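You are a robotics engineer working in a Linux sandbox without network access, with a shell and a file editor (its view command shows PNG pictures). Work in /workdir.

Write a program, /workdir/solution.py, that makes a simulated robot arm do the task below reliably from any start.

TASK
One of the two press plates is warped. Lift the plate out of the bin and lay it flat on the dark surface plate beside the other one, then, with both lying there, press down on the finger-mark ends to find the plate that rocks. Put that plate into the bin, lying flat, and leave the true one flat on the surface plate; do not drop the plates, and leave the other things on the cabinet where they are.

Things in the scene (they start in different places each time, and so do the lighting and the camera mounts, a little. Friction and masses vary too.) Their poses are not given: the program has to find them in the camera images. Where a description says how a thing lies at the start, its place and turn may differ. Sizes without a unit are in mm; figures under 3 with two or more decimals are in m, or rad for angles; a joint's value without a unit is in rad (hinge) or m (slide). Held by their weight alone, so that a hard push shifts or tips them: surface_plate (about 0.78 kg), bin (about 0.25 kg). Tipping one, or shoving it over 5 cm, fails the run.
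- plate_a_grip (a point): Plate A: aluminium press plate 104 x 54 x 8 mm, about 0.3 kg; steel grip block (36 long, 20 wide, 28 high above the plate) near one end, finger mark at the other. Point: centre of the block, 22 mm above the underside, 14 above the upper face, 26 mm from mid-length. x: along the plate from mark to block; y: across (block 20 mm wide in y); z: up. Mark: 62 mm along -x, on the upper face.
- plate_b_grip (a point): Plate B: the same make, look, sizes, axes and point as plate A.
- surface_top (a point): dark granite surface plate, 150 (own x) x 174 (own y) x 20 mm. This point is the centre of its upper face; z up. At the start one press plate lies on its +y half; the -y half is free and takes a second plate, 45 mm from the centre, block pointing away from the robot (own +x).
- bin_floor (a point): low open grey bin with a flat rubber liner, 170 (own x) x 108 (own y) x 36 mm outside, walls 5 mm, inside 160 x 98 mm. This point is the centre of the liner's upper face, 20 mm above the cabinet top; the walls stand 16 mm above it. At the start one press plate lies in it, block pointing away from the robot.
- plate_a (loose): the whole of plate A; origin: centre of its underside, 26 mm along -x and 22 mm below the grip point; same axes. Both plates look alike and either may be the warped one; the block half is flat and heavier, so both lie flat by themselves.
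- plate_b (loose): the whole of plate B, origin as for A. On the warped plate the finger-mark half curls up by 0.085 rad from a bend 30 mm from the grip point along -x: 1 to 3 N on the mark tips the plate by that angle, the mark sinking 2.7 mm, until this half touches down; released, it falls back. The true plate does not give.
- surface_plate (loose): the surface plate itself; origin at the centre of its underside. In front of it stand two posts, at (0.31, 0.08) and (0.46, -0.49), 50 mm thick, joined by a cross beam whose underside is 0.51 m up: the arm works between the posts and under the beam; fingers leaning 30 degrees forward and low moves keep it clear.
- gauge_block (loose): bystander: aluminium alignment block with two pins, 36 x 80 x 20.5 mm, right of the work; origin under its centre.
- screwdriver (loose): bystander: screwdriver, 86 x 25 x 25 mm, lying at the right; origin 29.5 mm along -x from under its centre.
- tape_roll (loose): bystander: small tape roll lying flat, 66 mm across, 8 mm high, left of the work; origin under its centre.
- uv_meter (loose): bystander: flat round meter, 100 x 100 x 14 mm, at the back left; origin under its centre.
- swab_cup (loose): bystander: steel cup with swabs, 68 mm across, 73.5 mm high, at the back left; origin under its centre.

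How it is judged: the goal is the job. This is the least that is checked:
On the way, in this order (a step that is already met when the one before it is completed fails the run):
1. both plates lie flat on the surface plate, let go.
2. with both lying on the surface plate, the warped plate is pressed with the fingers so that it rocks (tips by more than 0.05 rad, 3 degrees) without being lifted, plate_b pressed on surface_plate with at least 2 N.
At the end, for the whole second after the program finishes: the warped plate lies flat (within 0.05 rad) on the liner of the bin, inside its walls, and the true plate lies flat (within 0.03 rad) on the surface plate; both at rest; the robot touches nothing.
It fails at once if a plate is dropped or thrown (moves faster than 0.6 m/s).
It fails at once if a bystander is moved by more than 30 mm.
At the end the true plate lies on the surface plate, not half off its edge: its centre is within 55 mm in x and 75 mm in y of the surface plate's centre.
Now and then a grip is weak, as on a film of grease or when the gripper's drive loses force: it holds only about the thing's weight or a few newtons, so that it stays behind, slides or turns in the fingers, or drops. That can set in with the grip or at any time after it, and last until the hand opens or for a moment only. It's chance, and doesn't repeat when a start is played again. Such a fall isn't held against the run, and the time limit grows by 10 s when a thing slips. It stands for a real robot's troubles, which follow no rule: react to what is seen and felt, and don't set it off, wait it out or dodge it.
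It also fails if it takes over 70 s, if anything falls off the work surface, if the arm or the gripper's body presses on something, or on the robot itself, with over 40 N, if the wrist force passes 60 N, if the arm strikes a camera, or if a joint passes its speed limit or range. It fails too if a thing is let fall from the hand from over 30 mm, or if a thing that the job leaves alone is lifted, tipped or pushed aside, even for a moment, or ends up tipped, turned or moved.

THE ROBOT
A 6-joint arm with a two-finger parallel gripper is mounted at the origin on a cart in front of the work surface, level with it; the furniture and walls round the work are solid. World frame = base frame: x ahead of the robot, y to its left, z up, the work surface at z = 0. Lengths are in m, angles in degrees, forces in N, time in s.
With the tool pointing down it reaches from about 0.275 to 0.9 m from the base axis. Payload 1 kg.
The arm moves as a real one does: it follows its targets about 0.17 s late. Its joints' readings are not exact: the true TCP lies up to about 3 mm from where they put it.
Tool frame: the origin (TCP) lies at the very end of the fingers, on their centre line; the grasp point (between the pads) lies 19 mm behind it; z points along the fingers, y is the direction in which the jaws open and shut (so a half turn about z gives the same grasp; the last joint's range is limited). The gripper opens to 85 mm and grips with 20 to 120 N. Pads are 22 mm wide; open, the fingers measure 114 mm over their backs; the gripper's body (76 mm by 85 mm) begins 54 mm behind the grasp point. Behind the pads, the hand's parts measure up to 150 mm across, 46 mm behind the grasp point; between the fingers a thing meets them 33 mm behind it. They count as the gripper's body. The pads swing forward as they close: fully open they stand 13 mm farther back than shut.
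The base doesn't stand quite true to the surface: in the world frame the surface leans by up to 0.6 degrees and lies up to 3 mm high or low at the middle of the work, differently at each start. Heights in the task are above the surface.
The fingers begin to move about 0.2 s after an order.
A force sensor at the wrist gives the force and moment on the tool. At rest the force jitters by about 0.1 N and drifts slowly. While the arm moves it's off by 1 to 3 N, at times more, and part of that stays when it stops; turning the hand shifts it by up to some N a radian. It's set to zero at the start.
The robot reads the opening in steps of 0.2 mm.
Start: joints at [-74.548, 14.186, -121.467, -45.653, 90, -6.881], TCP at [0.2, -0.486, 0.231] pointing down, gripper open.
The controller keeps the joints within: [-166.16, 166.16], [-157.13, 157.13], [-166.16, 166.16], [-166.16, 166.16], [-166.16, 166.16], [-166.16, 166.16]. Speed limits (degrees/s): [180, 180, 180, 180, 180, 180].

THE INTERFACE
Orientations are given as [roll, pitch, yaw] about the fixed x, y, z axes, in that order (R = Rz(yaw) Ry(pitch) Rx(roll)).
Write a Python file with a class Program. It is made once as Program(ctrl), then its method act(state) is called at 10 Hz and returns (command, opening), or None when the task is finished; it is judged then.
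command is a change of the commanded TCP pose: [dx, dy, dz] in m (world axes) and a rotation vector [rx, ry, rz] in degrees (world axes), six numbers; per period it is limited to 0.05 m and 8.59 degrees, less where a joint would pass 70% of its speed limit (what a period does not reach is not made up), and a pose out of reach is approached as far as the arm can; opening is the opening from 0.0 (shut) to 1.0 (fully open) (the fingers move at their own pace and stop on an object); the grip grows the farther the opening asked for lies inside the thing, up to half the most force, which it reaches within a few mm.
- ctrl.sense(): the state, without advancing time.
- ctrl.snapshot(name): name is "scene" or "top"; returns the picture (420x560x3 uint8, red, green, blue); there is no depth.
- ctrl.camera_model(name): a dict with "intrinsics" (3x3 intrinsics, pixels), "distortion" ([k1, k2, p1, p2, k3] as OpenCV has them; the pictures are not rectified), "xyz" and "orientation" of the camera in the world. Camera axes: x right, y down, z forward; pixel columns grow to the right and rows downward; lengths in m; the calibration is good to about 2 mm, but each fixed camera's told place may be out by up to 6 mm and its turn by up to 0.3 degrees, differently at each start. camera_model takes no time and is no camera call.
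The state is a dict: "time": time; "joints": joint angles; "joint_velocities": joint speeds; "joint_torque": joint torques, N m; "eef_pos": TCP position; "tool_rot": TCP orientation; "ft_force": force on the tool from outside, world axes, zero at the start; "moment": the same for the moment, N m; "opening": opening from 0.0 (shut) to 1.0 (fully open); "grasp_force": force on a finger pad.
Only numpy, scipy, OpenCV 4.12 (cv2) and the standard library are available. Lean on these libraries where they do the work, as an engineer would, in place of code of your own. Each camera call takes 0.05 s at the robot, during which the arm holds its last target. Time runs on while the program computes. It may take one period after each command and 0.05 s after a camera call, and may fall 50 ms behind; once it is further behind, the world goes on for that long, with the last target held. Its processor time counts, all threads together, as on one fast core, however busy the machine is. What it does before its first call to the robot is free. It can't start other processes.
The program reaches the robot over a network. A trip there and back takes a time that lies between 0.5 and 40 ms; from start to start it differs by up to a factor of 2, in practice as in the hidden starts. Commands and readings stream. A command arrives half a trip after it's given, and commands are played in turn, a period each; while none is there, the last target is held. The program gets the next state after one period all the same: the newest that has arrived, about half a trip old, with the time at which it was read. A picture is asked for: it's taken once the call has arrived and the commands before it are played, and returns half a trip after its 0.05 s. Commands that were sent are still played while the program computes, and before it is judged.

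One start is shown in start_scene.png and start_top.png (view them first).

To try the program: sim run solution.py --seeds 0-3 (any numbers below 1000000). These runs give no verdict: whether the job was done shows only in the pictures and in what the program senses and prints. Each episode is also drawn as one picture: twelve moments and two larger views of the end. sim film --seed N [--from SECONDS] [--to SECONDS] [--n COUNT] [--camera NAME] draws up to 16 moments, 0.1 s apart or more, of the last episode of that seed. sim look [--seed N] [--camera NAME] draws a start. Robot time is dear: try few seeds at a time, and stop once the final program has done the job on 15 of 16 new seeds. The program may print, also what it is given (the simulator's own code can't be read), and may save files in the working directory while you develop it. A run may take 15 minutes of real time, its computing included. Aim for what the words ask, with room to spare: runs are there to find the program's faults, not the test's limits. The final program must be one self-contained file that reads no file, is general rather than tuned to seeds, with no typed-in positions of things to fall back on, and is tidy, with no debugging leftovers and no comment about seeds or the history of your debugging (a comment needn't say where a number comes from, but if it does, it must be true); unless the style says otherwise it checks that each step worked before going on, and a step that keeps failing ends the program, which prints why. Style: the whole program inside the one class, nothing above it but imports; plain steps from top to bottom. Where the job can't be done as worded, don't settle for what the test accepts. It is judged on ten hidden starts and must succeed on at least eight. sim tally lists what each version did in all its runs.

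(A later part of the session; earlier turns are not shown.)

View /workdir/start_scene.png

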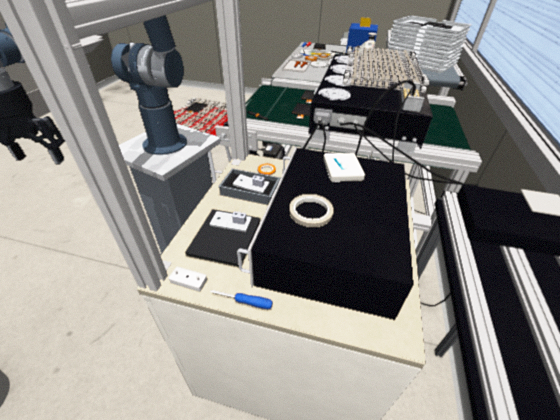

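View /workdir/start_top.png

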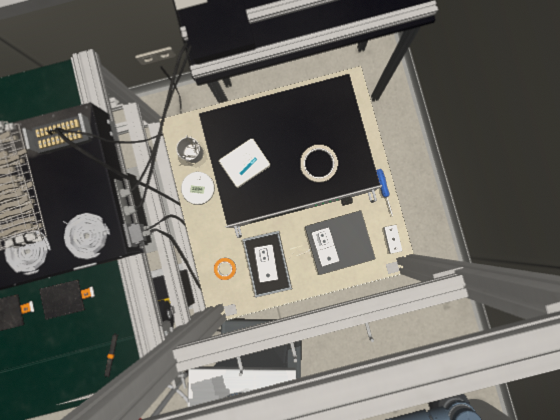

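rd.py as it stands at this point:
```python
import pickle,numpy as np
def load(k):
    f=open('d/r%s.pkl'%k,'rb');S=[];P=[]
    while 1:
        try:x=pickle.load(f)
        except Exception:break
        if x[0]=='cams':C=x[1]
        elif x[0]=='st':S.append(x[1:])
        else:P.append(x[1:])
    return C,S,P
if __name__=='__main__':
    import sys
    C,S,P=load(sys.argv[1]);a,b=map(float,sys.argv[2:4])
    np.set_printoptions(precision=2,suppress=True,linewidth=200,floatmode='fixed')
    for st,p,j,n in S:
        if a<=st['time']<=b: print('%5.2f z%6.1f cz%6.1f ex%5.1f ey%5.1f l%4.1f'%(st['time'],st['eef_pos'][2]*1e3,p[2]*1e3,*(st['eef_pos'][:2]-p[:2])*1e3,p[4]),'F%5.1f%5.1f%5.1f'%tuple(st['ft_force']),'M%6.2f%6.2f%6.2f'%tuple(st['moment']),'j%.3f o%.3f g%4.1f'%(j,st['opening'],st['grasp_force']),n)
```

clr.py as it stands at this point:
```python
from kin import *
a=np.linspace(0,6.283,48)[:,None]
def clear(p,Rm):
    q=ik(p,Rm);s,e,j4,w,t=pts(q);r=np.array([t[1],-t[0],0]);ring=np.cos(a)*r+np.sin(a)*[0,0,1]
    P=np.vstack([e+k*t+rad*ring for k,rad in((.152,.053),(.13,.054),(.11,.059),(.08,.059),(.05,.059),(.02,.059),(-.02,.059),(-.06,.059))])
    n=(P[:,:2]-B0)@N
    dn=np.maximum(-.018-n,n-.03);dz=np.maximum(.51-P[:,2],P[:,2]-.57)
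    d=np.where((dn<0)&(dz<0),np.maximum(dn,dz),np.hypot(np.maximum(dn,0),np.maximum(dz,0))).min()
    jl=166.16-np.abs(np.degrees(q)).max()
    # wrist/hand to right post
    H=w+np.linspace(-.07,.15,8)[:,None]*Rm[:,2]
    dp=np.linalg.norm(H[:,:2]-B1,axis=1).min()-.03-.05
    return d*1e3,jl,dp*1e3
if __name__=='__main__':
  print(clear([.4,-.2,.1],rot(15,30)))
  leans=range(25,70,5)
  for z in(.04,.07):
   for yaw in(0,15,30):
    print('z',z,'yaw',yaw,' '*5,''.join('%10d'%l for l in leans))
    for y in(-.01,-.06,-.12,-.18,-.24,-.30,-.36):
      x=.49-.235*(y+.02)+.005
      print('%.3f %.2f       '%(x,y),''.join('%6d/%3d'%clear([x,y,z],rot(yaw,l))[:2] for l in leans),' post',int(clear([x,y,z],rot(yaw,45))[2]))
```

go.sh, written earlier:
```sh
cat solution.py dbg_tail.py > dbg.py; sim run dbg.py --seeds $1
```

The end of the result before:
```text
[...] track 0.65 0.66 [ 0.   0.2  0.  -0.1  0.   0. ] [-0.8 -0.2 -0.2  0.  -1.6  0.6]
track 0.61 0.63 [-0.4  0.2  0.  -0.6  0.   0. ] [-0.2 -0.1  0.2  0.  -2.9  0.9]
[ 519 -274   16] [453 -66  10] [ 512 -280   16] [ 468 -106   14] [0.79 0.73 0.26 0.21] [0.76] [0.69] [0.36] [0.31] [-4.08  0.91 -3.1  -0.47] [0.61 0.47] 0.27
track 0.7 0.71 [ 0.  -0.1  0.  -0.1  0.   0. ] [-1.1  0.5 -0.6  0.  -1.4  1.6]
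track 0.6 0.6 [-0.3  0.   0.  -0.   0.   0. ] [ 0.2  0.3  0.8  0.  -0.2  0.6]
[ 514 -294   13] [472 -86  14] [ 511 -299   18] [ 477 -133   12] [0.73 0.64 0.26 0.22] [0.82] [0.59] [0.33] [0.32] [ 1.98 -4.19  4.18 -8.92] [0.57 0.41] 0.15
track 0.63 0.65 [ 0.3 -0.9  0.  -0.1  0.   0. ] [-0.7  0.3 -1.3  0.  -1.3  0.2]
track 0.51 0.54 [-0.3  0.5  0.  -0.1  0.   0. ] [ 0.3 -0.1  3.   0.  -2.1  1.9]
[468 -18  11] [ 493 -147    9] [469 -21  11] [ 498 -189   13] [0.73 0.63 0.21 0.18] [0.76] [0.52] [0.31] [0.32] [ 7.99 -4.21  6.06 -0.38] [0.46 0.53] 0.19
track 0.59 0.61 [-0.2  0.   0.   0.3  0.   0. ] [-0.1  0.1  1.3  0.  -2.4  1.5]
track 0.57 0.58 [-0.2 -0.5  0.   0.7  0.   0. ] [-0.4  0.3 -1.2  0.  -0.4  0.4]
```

```bash
cd /workdir; sh go.sh 0-3
```

```text
seed 0: ran (35.01 s, 0.07 s of it while the program computed)
  peaks (forces smoothed over 0.04 s; joint_speed as a share of its limit): {'wrist_N': 7.84, 'joint_speed': 0.68}
  printed:
    log 550506
    lift: slide -0.6 turn -1.5 before [ 0.00349519 -0.86115952]
    track 0.54 0.57 [1.4 0.4 0.  0.4 0.  0. ] [-0.4  0.1  1.7  0.  -2.7  0.8]
    track 0.52 0.55 [ 0.4 -0.   0.   0.2  0.   0. ] [-1.   0.6  1.4  0.  -2.9  2.4]
    track 0.48 0.49 [ 2.5 -0.5  0.   1.6  0.   0. ] [0.4 0.4 1.8 0.  0.8 1.4]
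    The marks give by 3.2 and 0.2 mm.
    lift: slide -0.6 turn 1.1 before [-1.04651837e-04 -2.61981824e+00]
    track 0.6 0.62 [ 0.2 -1.2  0.  -1.2  0.   0. ] [-1.2  1.2 -1.3  0.  -1.6  1.5]
    track 0.54 0.56 [-1.7  0.2  0.  -1.1  0.   0. ] [ 0.1  0.1  1.9  0.  -1.1  0.9]
    Done: the warped plate is in the bin, the true one on the surface plate.
seed 1: stopped at 18.33 s: the arm or the gripper's body pressed on something with over 40 N (arm upper on post_rack_c2) (18.33 s, 0.33 s of it while the program computed)
  peaks (forces smoothed over 0.04 s; joint_speed as a share of its limit): {'wrist_N': 26.98, 'joint_speed': 0.63}
  printed:
    log 561352
    No firm grip: opening 12.7 mm, 0 N.
    track 0.2 0.23 [ 4.4 -0.   0.   2.1  0.   0. ] [-2.1  1.4 -2.8  0.  10.4 10.9]
    The plate is not in its place; looking for it to take it again.
    recover [ 0.491 -0.024  0.02  18.196 -1.539  1.356] [np.float64(0.6), np.float64(0.23), np.float64(0.21)]
    track 0.59 0.6 [ 0.2 -0.2  0.  -0.3  0.   0. ] [-0.2  0.3  0.7  0.  -0.9  1.3]
    No firm grip: opening 12.7 mm, 0 N.
    track 0.56 0.56 [ 0.8 -0.7  0.  -0.1  0.   0. ] [-0.1  0.2  0.9  0.  -0.8  1. ]
    The plate is not in its place; looking for it to take it again.
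seed 2: ran (54.64 s, 0.5 s of it while the program computed)
  peaks (forces smoothed over 0.04 s; joint_speed as a share of its limit): {'wrist_N': 10.12, 'joint_speed': 0.67}
  printed:
    log 533864
    No firm grip: opening 19.7 mm, 10 N.
    track 0.65 0.65 [ 1.7 -0.   0.   0.2  0.   0. ] [-0.4  0.6 -0.9  0.  -0.1  1. ]
    The plate is not in its place; looking for it to take it again.
    recover [ 0.53  -0.267  0.019 11.07   0.084  1.624] [np.float64(0.67), np.float64(0.3), np.float64(0.23)]
    track 0.67 0.67 [ 0.3 -0.5  0.  -0.1  0.   0. ] [-0.3  0.8 -0.7  0.  -0.2  2. ]
    lift: slide -0.3 turn 0.2 before [ 0.00137838 -0.50059351]
    track 0.6 0.6 [ 1.1  0.4  0.  -0.6  0.   0. ] [-0.1  0.7 -0.3  0.   0.1  1.7]
    track 0.52 0.53 [ 1.7 -0.2  0.   0.2  0.   0. ] [-0.6  0.6 -0.2  0.  -0.5  2.2]
    track 0.45 0.46 [ 1.1 -1.2  0.   3.6  0.   0. ] [-0.2  0.4  2.3  0.  -1.2  3.2]
    The marks give by 0.5 and 2.8 mm.
    lift: slide 5.3 turn 1.4 before [-2.64806416e-04 -1.38488276e+00]
    The plate slipped on lifting.
    track 0.49 0.5 [-0.8 -0.   0.  -0.9  0.   0. ] [-0.5  0.1  1.6  0.  -1.8  1.2]
    The plate is not in its place; looking for it to take it again.
    recover [ 0.47  -0.067  0.021 20.249 -1.203  2.335] [np.float64(0.55), np.float64(0.27), np.float64(0.23)]
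    track 0.54 0.55 [ 0.1 -0.6  0.  -0.9  0.   0. ] [-0.  -0.2  1.2  0.  -1.5  0.6]
    lift: slide 0.3 turn 3.1 before [ 8.30823173e-05 -1.42712429e+00]
    track 0.64 0.64 [ 0.3  0.3  0.  -1.1  0.   0. ] [-0.8  0.4  0.3  0.  -1.4  1.2]
    track 0.6 0.6 [-0.7  0.5  0.  -1.1  0.   0. ] [-0.4  0.  -0.2  0.  -1.   1.5]
    Done: the warped plate is in the bin, the true one on the surface plate.
seed 3: ran (39.96 s, 0.07 s of it while the program computed)
  peaks (forces smoothed over 0.04 s; joint_speed as a share of its limit): {'wrist_N': 13.24, 'joint_speed': 0.64}
  printed:
    log 537791
    lift: slide 0.6 turn 0.7 before [-9.22544251e-05  3.02564931e-01]
    track 0.57 0.6 [ 0.5  3.8  0.  -0.7  0.   0. ] [0.6 0.3 2.3 0.  0.1 1.4]
    track 0.57 0.59 [-0.9  0.9  0.  -1.5  0.   0. ] [0.1 0.3 1.6 0.  0.2 0.6]
    track 0.55 0.55 [ 0.5  0.1  0.  -0.4  0.   0. ] [ 0.1  0.2 -1.   0.   1.1  0.1]
    The marks give by 3.0 and 0.3 mm.
    lift: slide 2.0 turn 3.1 before [-0.00248272 -0.02470819]
    track 0.55 0.55 [ 2.7  0.1  0.  -0.2  0.   0. ] [-0.1  0.1 -0.2  0.  -0.1  0.4]
    track 0.61 0.61 [ 0.2 -0.2  0.   0.4  0.   0. ] [ 0.1  0.3 -0.2  0.   0.6  0.7]
    Done: the warped plate is in the bin, the true one on the surface plate.
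seed 0 drawn, picture: /workdir/pics/film_27_0.png
seed 1 drawn, picture: /workdir/pics/film_27_1.png
seed 2 drawn, picture: /workdir/pics/film_27_2.png
seed 3 drawn, picture: /workdir/pics/film_27_3.png
4 run
```

View /workdir/pics/film_27_1.png

```bash
cd /workdir; python3 rd.py 561352 2.5 9; python3 rd.py 561352 16.5 19; cat > ez.py <<'E'
import sys;from rd import *;from clr import *
for k in sys.argv[1:]:
    C,S,P=load(k);o=[]
    for st,p,j,n in S:
        q=np.radians(st['joints']);e=pts(q)[1]
        Rm=R.from_euler('xyz',st['tool_rot'],degrees=True).as_matrix()
        c=clear(st['eef_pos'],Rm);o.append((st['time'],e[2],*c,np.abs(st['joint_velocities']).max()))
    o=np.array(o);w=o[o[:,0]>3]
    print(k,'elbow max %.3f at %.1f; clear %.0f at %.1f; jl %.1f at %.1f; post %.0f; vmax %.0f at %.1f'%(w[:,1].max(),w[w[:,1].argmax(),0],o[:,2].min(),o[o[:,2].argmin(),0],o[:,3].min(),o[o[:,3].argmin(),0],o[:,4].min(),o[:,5].max(),o[o[:,5].argmax(),0]))
E
python3 ez.py 550506 561352 533864 537791
```

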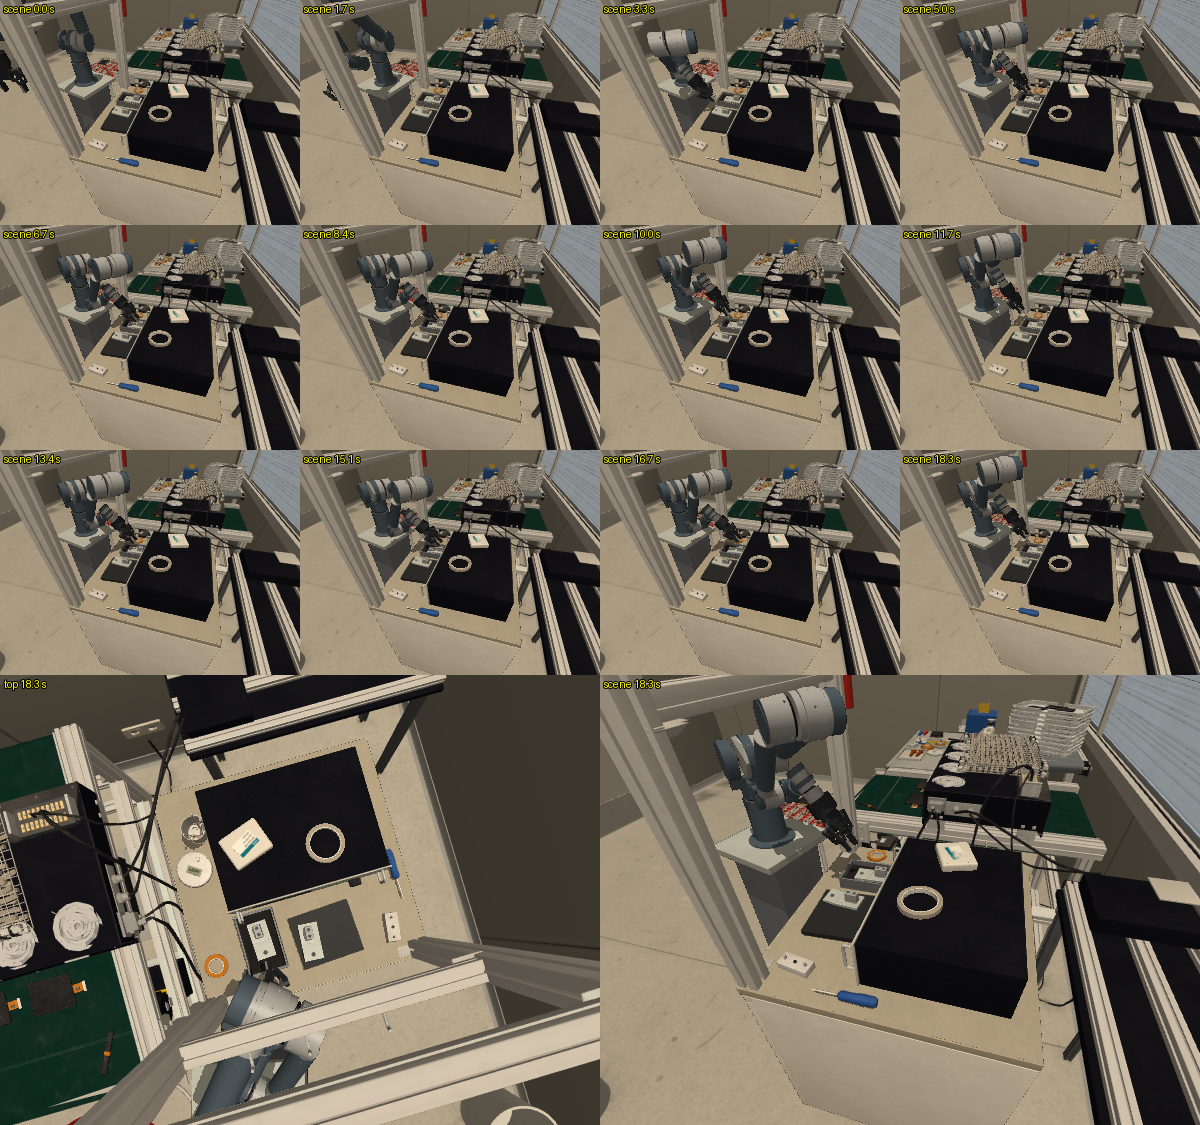

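```text
 2.54 z  85.9 cz  76.9 ex-28.4 ey-64.7 l48.5 F -2.8  5.6  2.2 M  0.02  0.53  0.05 j0.000 o0.000 g 0.0 enter/move
 2.64 z  81.9 cz  75.1 ex-23.6 ey-66.9 l47.8 F -1.1  4.9  2.9 M -0.04  0.53  0.04 j0.000 o0.000 g 0.0 enter/move
 2.74 z  78.9 cz  73.5 ex-20.6 ey-67.6 l46.7 F -3.3  4.0  5.1 M -0.05  0.52  0.05 j0.000 o0.000 g 0.0 enter/move
 2.84 z  77.1 cz  72.1 ex-17.8 ey-67.2 l45.4 F -1.6  4.3  2.3 M -0.07  0.51  0.06 j0.000 o0.000 g 0.0 enter/move
 2.94 z  75.2 cz  70.9 ex-15.1 ey-66.4 l43.8 F -3.5  3.8  3.1 M -0.10  0.52  0.07 j0.000 o0.000 g 0.0 enter/move
 3.04 z  73.6 cz  70.0 ex-12.3 ey-64.8 l42.2 F -2.7  3.3  1.2 M -0.12  0.52  0.07 j0.000 o0.000 g 0.0 enter/move
 3.14 z  72.2 cz  69.3 ex -9.5 ey-62.2 l40.6 F -2.5  4.6  2.6 M -0.13  0.50  0.08 j0.000 o0.000 g 0.0 enter/move
 3.24 z  71.1 cz  68.8 ex -6.8 ey-58.7 l38.9 F -2.0  5.9  0.2 M -0.14  0.47  0.07 j0.000 o0.000 g 0.0 enter/move
 3.34 z  69.0 cz  68.4 ex -4.8 ey-53.9 l37.3 F -3.4  4.5  1.0 M -0.14  0.46  0.08 j0.000 o0.000 g 0.0 enter/move
 3.44 z  67.5 cz  68.2 ex -2.9 ey-48.6 l35.9 F -1.1  4.4  4.2 M -0.13  0.44  0.08 j0.000 o0.000 g 0.0 enter/move
 3.54 z  67.0 cz  68.1 ex -1.2 ey-42.7 l34.6 F -3.7  4.8  0.7 M -0.14  0.43  0.09 j0.000 o0.000 g 0.0 enter/move
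 3.64 z  67.1 cz  68.0 ex  0.3 ey-36.4 l33.6 F -0.5  4.8 -0.3 M -0.13  0.42  0.09 j0.000 o0.000 g 0.0 enter/move
 3.74 z  68.2 cz  68.0 ex  1.7 ey-29.7 l32.8 F -0.3  5.5  2.1 M -0.13  0.39  0.09 j0.000 o0.000 g 0.0 enter/move
 3.84 z  68.2 cz  68.0 ex  2.4 ey-22.4 l32.4 F -1.7  6.0  1.2 M -0.13  0.40  0.10 j0.000 o0.000 g 0.0 enter/move
 3.94 z  68.2 cz  68.0 ex  2.8 ey-14.7 l32.2 F -2.2  4.8 -0.5 M -0.12  0.37  0.09 j0.000 o0.000 g 0.0 enter/move
 4.04 z  68.2 cz  68.0 ex  1.8 ey -7.5 l32.2 F -1.4  6.4  1.8 M -0.11  0.38  0.11 j0.000 o0.000 g 0.0 calibrate/settle
 4.14 z  68.3 cz  68.0 ex  0.9 ey -3.1 l32.2 F -0.8  5.8  2.2 M -0.12  0.37  0.10 j0.000 o0.000 g 0.0 calibrate/settle
 4.24 z  68.3 cz  68.0 ex  0.0 ey -4.9 l34.5 F -1.1  5.2  1.6 M -0.12  0.37  0.09 j0.450 o0.000 g 0.0 transfer/grasp/move
 4.65 z  68.3 cz  68.0 ex -1.4 ey-11.0 l34.1 F -1.1  5.0  1.9 M -0.13  0.36  0.09 j0.450 o0.000 g 0.0 transfer/grasp/move
 4.75 z  69.1 cz  68.0 ex -1.8 ey-12.5 l33.9 F -1.0  5.6  2.5 M -0.11  0.36  0.10 j0.450 o0.000 g 0.0 transfer/grasp/move
 4.85 z  68.1 cz  68.0 ex -2.2 ey -8.9 l33.9 F -0.8  5.2  2.1 M -0.16  0.39  0.07 j0.450 o0.112 g 0.0 transfer/grasp/settle
 4.95 z  68.5 cz  68.0 ex -1.2 ey -3.2 l33.9 F -2.0  4.6  1.8 M -0.12  0.38  0.09 j0.450 o0.287 g 0.0 transfer/grasp/settle
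 5.05 z  68.6 cz  67.5 ex -2.0 ey -0.9 l34.1 F -1.8  5.2  2.0 M -0.13  0.37  0.09 j0.450 o0.444 g 0.0 transfer/grasp/move
 5.15 z  68.6 cz  65.9 ex -5.5 ey -1.2 l34.6 F -1.3  5.1  2.2 M -0.13  0.37  0.09 j0.450 o0.449 g 0.0 transfer/grasp/move
 5.25 z  68.3 cz  63.5 ex-10.6 ey -2.6 l35.4 F -1.6  5.5  1.4 M -0.14  0.38  0.09 j0.450 o0.449 g 0.0 transfer/grasp/move
 5.35 z  67.2 cz  60.4 ex-15.8 ey -4.5 l36.5 F -1.9  4.5  2.2 M -0.14  0.38  0.09 j0.450 o0.449 g 0.0 transfer/grasp/move
 5.45 z  65.5 cz  57.0 ex-19.8 ey -5.7 l37.6 F -1.4  5.1  1.7 M -0.14  0.40  0.09 j0.450 o0.449 g 0.0 transfer/grasp/move
 5.55 z  63.0 cz  53.6 ex-22.1 ey -6.2 l38.8 F -0.7  4.8  2.7 M -0.14  0.40  0.09 j0.450 o0.449 g 0.0 transfer/grasp/move
 5.65 z  60.0 cz  50.5 ex-22.2 ey -6.1 l39.9 F -0.8  5.2  1.1 M -0.15  0.40  0.08 j0.450 o0.449 g 0.0 transfer/grasp/move
 5.75 z  56.8 cz  48.1 ex-20.3 ey -5.5 l40.7 F -1.7  7.0  1.5 M -0.15  0.41  0.09 j0.450 o0.449 g 0.0 transfer/grasp/move
 5.85 z  54.3 cz  46.5 ex-16.6 ey -4.7 l41.2 F -5.8  4.3  7.0 M -0.26  0.31 -0.01 j0.450 o0.449 g 2.8 transfer/grasp/move
 5.95 z  53.7 cz  46.0 ex-10.4 ey -3.0 l41.4 F -8.0  4.0 12.1 M -0.19 -0.25 -0.02 j0.450 o0.449 g 5.8 transfer/grasp/move
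 6.05 z  53.4 cz  46.0 ex -4.6 ey -1.5 l41.4 F -7.9  2.7 17.7 M -0.18 -0.67 -0.06 j0.450 o0.449 g 7.8 transfer/grasp/settle
 6.15 z  53.1 cz  46.0 ex -1.1 ey -0.5 l41.4 F -9.0  3.5 19.0 M -0.17 -0.91 -0.06 j0.450 o0.449 g 8.9 transfer/grasp/settle
 6.25 z  53.1 cz  46.0 ex  0.5 ey -0.1 l41.4 F -9.8  3.6 20.4 M -0.16 -0.99 -0.07 j0.450 o0.449 g 9.3 transfer/grasp/settle
 6.35 z  53.0 cz  46.0 ex  1.1 ey  0.1 l41.4 F-10.2  3.1 20.0 M -0.15 -1.01 -0.07 j0.450 o0.449 g 9.4 transfer/grasp/settle
 6.45 z  53.0 cz  46.0 ex  1.3 ey  0.1 l41.4 F-10.1  3.2 20.2 M -0.15 -1.02 -0.06 j0.450 o0.449 g 9.4 transfer/grasp/settle
 6.55 z  53.0 cz  46.0 ex  1.3 ey  0.1 l41.4 F-10.1  3.3 20.4 M -0.15 -1.01 -0.06 j0.450 o0.449 g 9.4 transfer/grasp/settle
 6.65 z  53.0 cz  46.0 ex  1.3 ey  0.1 l41.4 F-10.2  3.3 20.3 M -0.15 -1.01 -0.06 j0.450 o0.449 g 9.4 transfer/grasp/settle
 6.75 z  53.0 cz  46.0 ex  1.4 ey  0.1 l41.4 F-10.1  3.4 20.4 M -0.15 -1.01 -0.06 j0.450 o0.449 g 9.5 transfer/grasp/settle
 6.85 z  53.0 cz  44.8 ex  1.4 ey  0.1 l41.4 F-10.2  3.3 20.4 M -0.14 -1.01 -0.06 j0.450 o0.449 g 9.5 transfer/grasp/touch
 6.95 z  53.0 cz  43.6 ex  1.4 ey  0.1 l41.4 F-10.3  3.4 20.4 M -0.15 -1.00 -0.06 j0.450 o0.449 g 9.5 transfer/grasp/touch
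 7.05 z  53.0 cz  42.4 ex  1.4 ey  0.1 l41.4 F-11.2  3.1 21.7 M -0.13 -1.04 -0.05 j0.450 o0.449 g10.4 transfer/grasp/touch
 7.15 z  52.9 cz  42.4 ex  1.7 ey  0.2 l41.4 F-11.0  3.4 23.9 M -0.12 -1.38 -0.08 j0.450 o0.449 g11.0 transfer/grasp/wait
 7.25 z  52.7 cz  44.5 ex  2.0 ey  0.3 l41.4 F-12.1  2.7 26.1 M -0.11 -1.59 -0.08 j0.450 o0.449 g12.2 transfer/grasp/move
 7.35 z  52.7 cz  49.6 ex  2.1 ey  0.3 l41.4 F-12.6  2.5 27.3 M -0.10 -1.72 -0.09 j0.450 o0.449 g12.7 transfer/grasp/move
 7.45 z  52.7 cz  54.6 ex  2.1 ey  0.3 l41.4 F-12.2  2.7 27.2 M -0.09 -1.70 -0.10 j0.450 o0.449 g12.6 transfer/grasp/move
 7.55 z  53.0 cz  56.7 ex  2.0 ey  0.3 l41.4 F -8.7  3.5 18.5 M -0.08 -1.00  0.00 j0.450 o0.449 g 8.1 transfer/grasp/move
 7.65 z  53.6 cz  56.7 ex  1.4 ey  0.3 l41.4 F -1.8  3.8  8.8 M -0.17 -0.56 -0.03 j0.450 o0.449 g 2.4 transfer/grasp/wait
 7.75 z  53.7 cz  56.7 ex  0.3 ey  0.5 l41.4 F -2.2  4.1  2.6 M -0.19  0.45  0.06 j0.450 o0.449 g 0.0 transfer/grasp/wait
 7.85 z  55.2 cz  56.7 ex -0.2 ey  0.8 l41.4 F -2.5  5.5  2.2 M -0.17  0.44  0.09 j0.150 o0.449 g 0.0 transfer/grasp/wait
 7.95 z  56.1 cz  56.7 ex -0.4 ey  0.7 l41.4 F -1.6  5.1  2.3 M -0.17  0.44  0.08 j0.150 o0.449 g 0.0 transfer/grasp/wait
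 8.05 z  56.5 cz  56.7 ex -0.4 ey  0.7 l41.4 F -2.1  5.3  1.9 M -0.16  0.45  0.08 j0.150 o0.449 g 0.0 transfer/grasp/wait
 8.15 z  56.8 cz  56.7 ex -0.4 ey  0.6 l41.4 F -1.7  4.9  2.2 M -0.17  0.45  0.08 j0.150 o0.338 g 0.0 transfer/grasp/wait
 8.25 z  56.9 cz  56.7 ex -0.4 ey  0.6 l41.4 F -2.0  5.0  2.0 M -0.17  0.45  0.08 j0.150 o0.165 g 0.0 transfer/grasp/wait
 8.35 z  57.0 cz  56.7 ex -0.5 ey  0.6 l41.4 F -1.9  5.0  2.1 M -0.17  0.44  0.08 j0.150 o0.149 g 0.0 transfer/grasp/wait
 8.45 z  57.0 cz  56.7 ex -0.5 ey  0.6 l41.4 F -1.8  5.1  2.0 M -0.17  0.45  0.08 j0.150 o0.149 g 0.0 transfer/grasp/wait
 8.55 z  57.0 cz  56.7 ex -0.5 ey  0.6 l41.4 F -1.9  5.1  2.2 M -0.17  0.45  0.08 j0.450 o0.149 g 0.0 transfer/let_go/wait
 8.65 z  57.0 cz  56.7 ex -0.5 ey  0.6 l41.4 F -1.9  5.0  2.0 M -0.17  0.44  0.08 j0.450 o0.149 g 0.0 transfer/let_go/wait
 8.75 z  57.0 cz  56.7 ex -0.5 ey  0.6 l41.4 F -1.9  5.0  2.2 M -0.17  0.45  0.08 j0.450 o0.149 g 0.0 transfer/let_go/wait
 8.85 z  57.0 cz  58.9 ex -0.5 ey  0.6 l41.4 F -1.9  5.1  2.1 M -0.17  0.46  0.09 j0.450 o0.263 g 0.0 transfer/let_go/move
 8.95 z  57.0 cz  65.4 ex -0.5 ey  0.6 l41.4 F -2.0  5.0  2.0 M -0.17  0.45  0.09 j0.450 o0.436 g 0.0 transfer/let_go/move
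16.50 z  78.0 cz  91.1 ex  8.0 ey  3.1 l44.9 F -2.8  4.6  1.7 M -0.21  0.48  0.07 j0.450 o0.449 g 0.0 transfer/let_go/move
16.60 z  83.5 cz  94.0 ex 17.0 ey  6.3 l42.9 F -2.4  4.9  1.6 M -0.21  0.47  0.07 j0.450 o0.449 g 0.0 transfer/let_go/move
16.70 z  87.8 cz  95.8 ex 25.4 ey  9.9 l40.7 F -1.8  5.6  1.9 M -0.18  0.45  0.09 j0.450 o0.449 g 0.0 transfer/let_go/move
16.80 z  91.4 cz  96.6 ex 29.7 ey 10.9 l38.5 F -1.9  5.3  2.0 M -0.19  0.45  0.08 j0.450 o0.449 g 0.0 transfer/let_go/move
16.90 z  94.3 cz  96.8 ex 28.1 ey 10.3 l37.0 F -1.1  4.6  1.8 M -0.19  0.45  0.08 j0.450 o0.449 g 0.0 transfer/let_go/move
17.00 z  96.1 cz  96.8 ex 20.3 ey  7.8 l36.5 F -1.9  5.1  3.0 M -0.18  0.44  0.08 j0.450 o0.449 g 0.0 transfer/let_go/move
17.10 z  97.2 cz  96.8 ex 10.8 ey  4.8 l36.5 F -2.1  5.5  1.8 M -0.18  0.43  0.09 j0.450 o0.449 g 0.0 transfer/let_go/settle
17.20 z  97.6 cz  96.8 ex  4.4 ey  2.7 l36.5 F -2.0  5.7  1.2 M -0.17  0.43  0.09 j0.450 o0.449 g 0.0 transfer/let_go/settle
17.30 z  97.4 cz  96.8 ex  1.4 ey  1.5 l36.5 F -1.5  5.0  1.8 M -0.17  0.41  0.09 j0.450 o0.449 g 0.0 transfer/let_go/settle
17.40 z  97.1 cz  97.8 ex  2.8 ey  1.7 l36.2 F -1.5  4.9  1.6 M -0.17  0.40  0.09 j0.450 o0.449 g 0.0 transfer/recover/move
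17.81 z  97.1 cz 100.6 ex  9.0 ey  3.5 l35.4 F -1.3  5.3  1.9 M -0.16  0.39  0.09 j0.450 o0.449 g 0.0 transfer/recover/move
17.91 z  97.5 cz 104.3 ex 17.3 ey  6.3 l34.2 F -0.9  5.6  1.6 M -0.16  0.39  0.09 j0.450 o0.449 g 0.0 transfer/recover/move
18.01 z  98.9 cz 108.1 ex 22.9 ey  8.1 l33.1 F -1.5  5.5  1.3 M -0.16  0.39  0.10 j0.450 o0.449 g 0.0 transfer/recover/move
18.11 z 101.8 cz 110.8 ex 22.9 ey  8.0 l32.7 F -0.3  5.9  1.7 M -0.15  0.38  0.09 j0.450 o0.449 g 0.0 transfer/recover/move
18.21 z 105.4 cz 111.8 ex 17.0 ey  6.0 l32.5 F -0.8  5.9  1.9 M -0.16  0.38  0.09 j0.450 o0.449 g 0.0 transfer/recover/move
18.31 z 105.1 cz 111.8 ex  7.6 ey  5.4 l32.5 F -0.7  6.5  2.5 M -0.09  0.31  0.11 j0.450 o0.449 g 0.0 transfer/recover/settle
550506 elbow max 0.440 at 30.2; clear 17 at 30.2; jl 5.2 at 2.4; post 81; vmax 122 at 1.4
561352 elbow max 0.460 at 18.3; clear -9 at 18.3; jl 0.1 at 7.3; post 143; vmax 112 at 1.4
533864 elbow max 0.437 at 49.7; clear 15 at 41.4; jl 0.8 at 33.1; post 124; vmax 120 at 1.4
537791 elbow max 0.434 at 33.1; clear 19 at 13.2; jl 0.7 at 7.5; post 117; vmax 116 at 1.5
```

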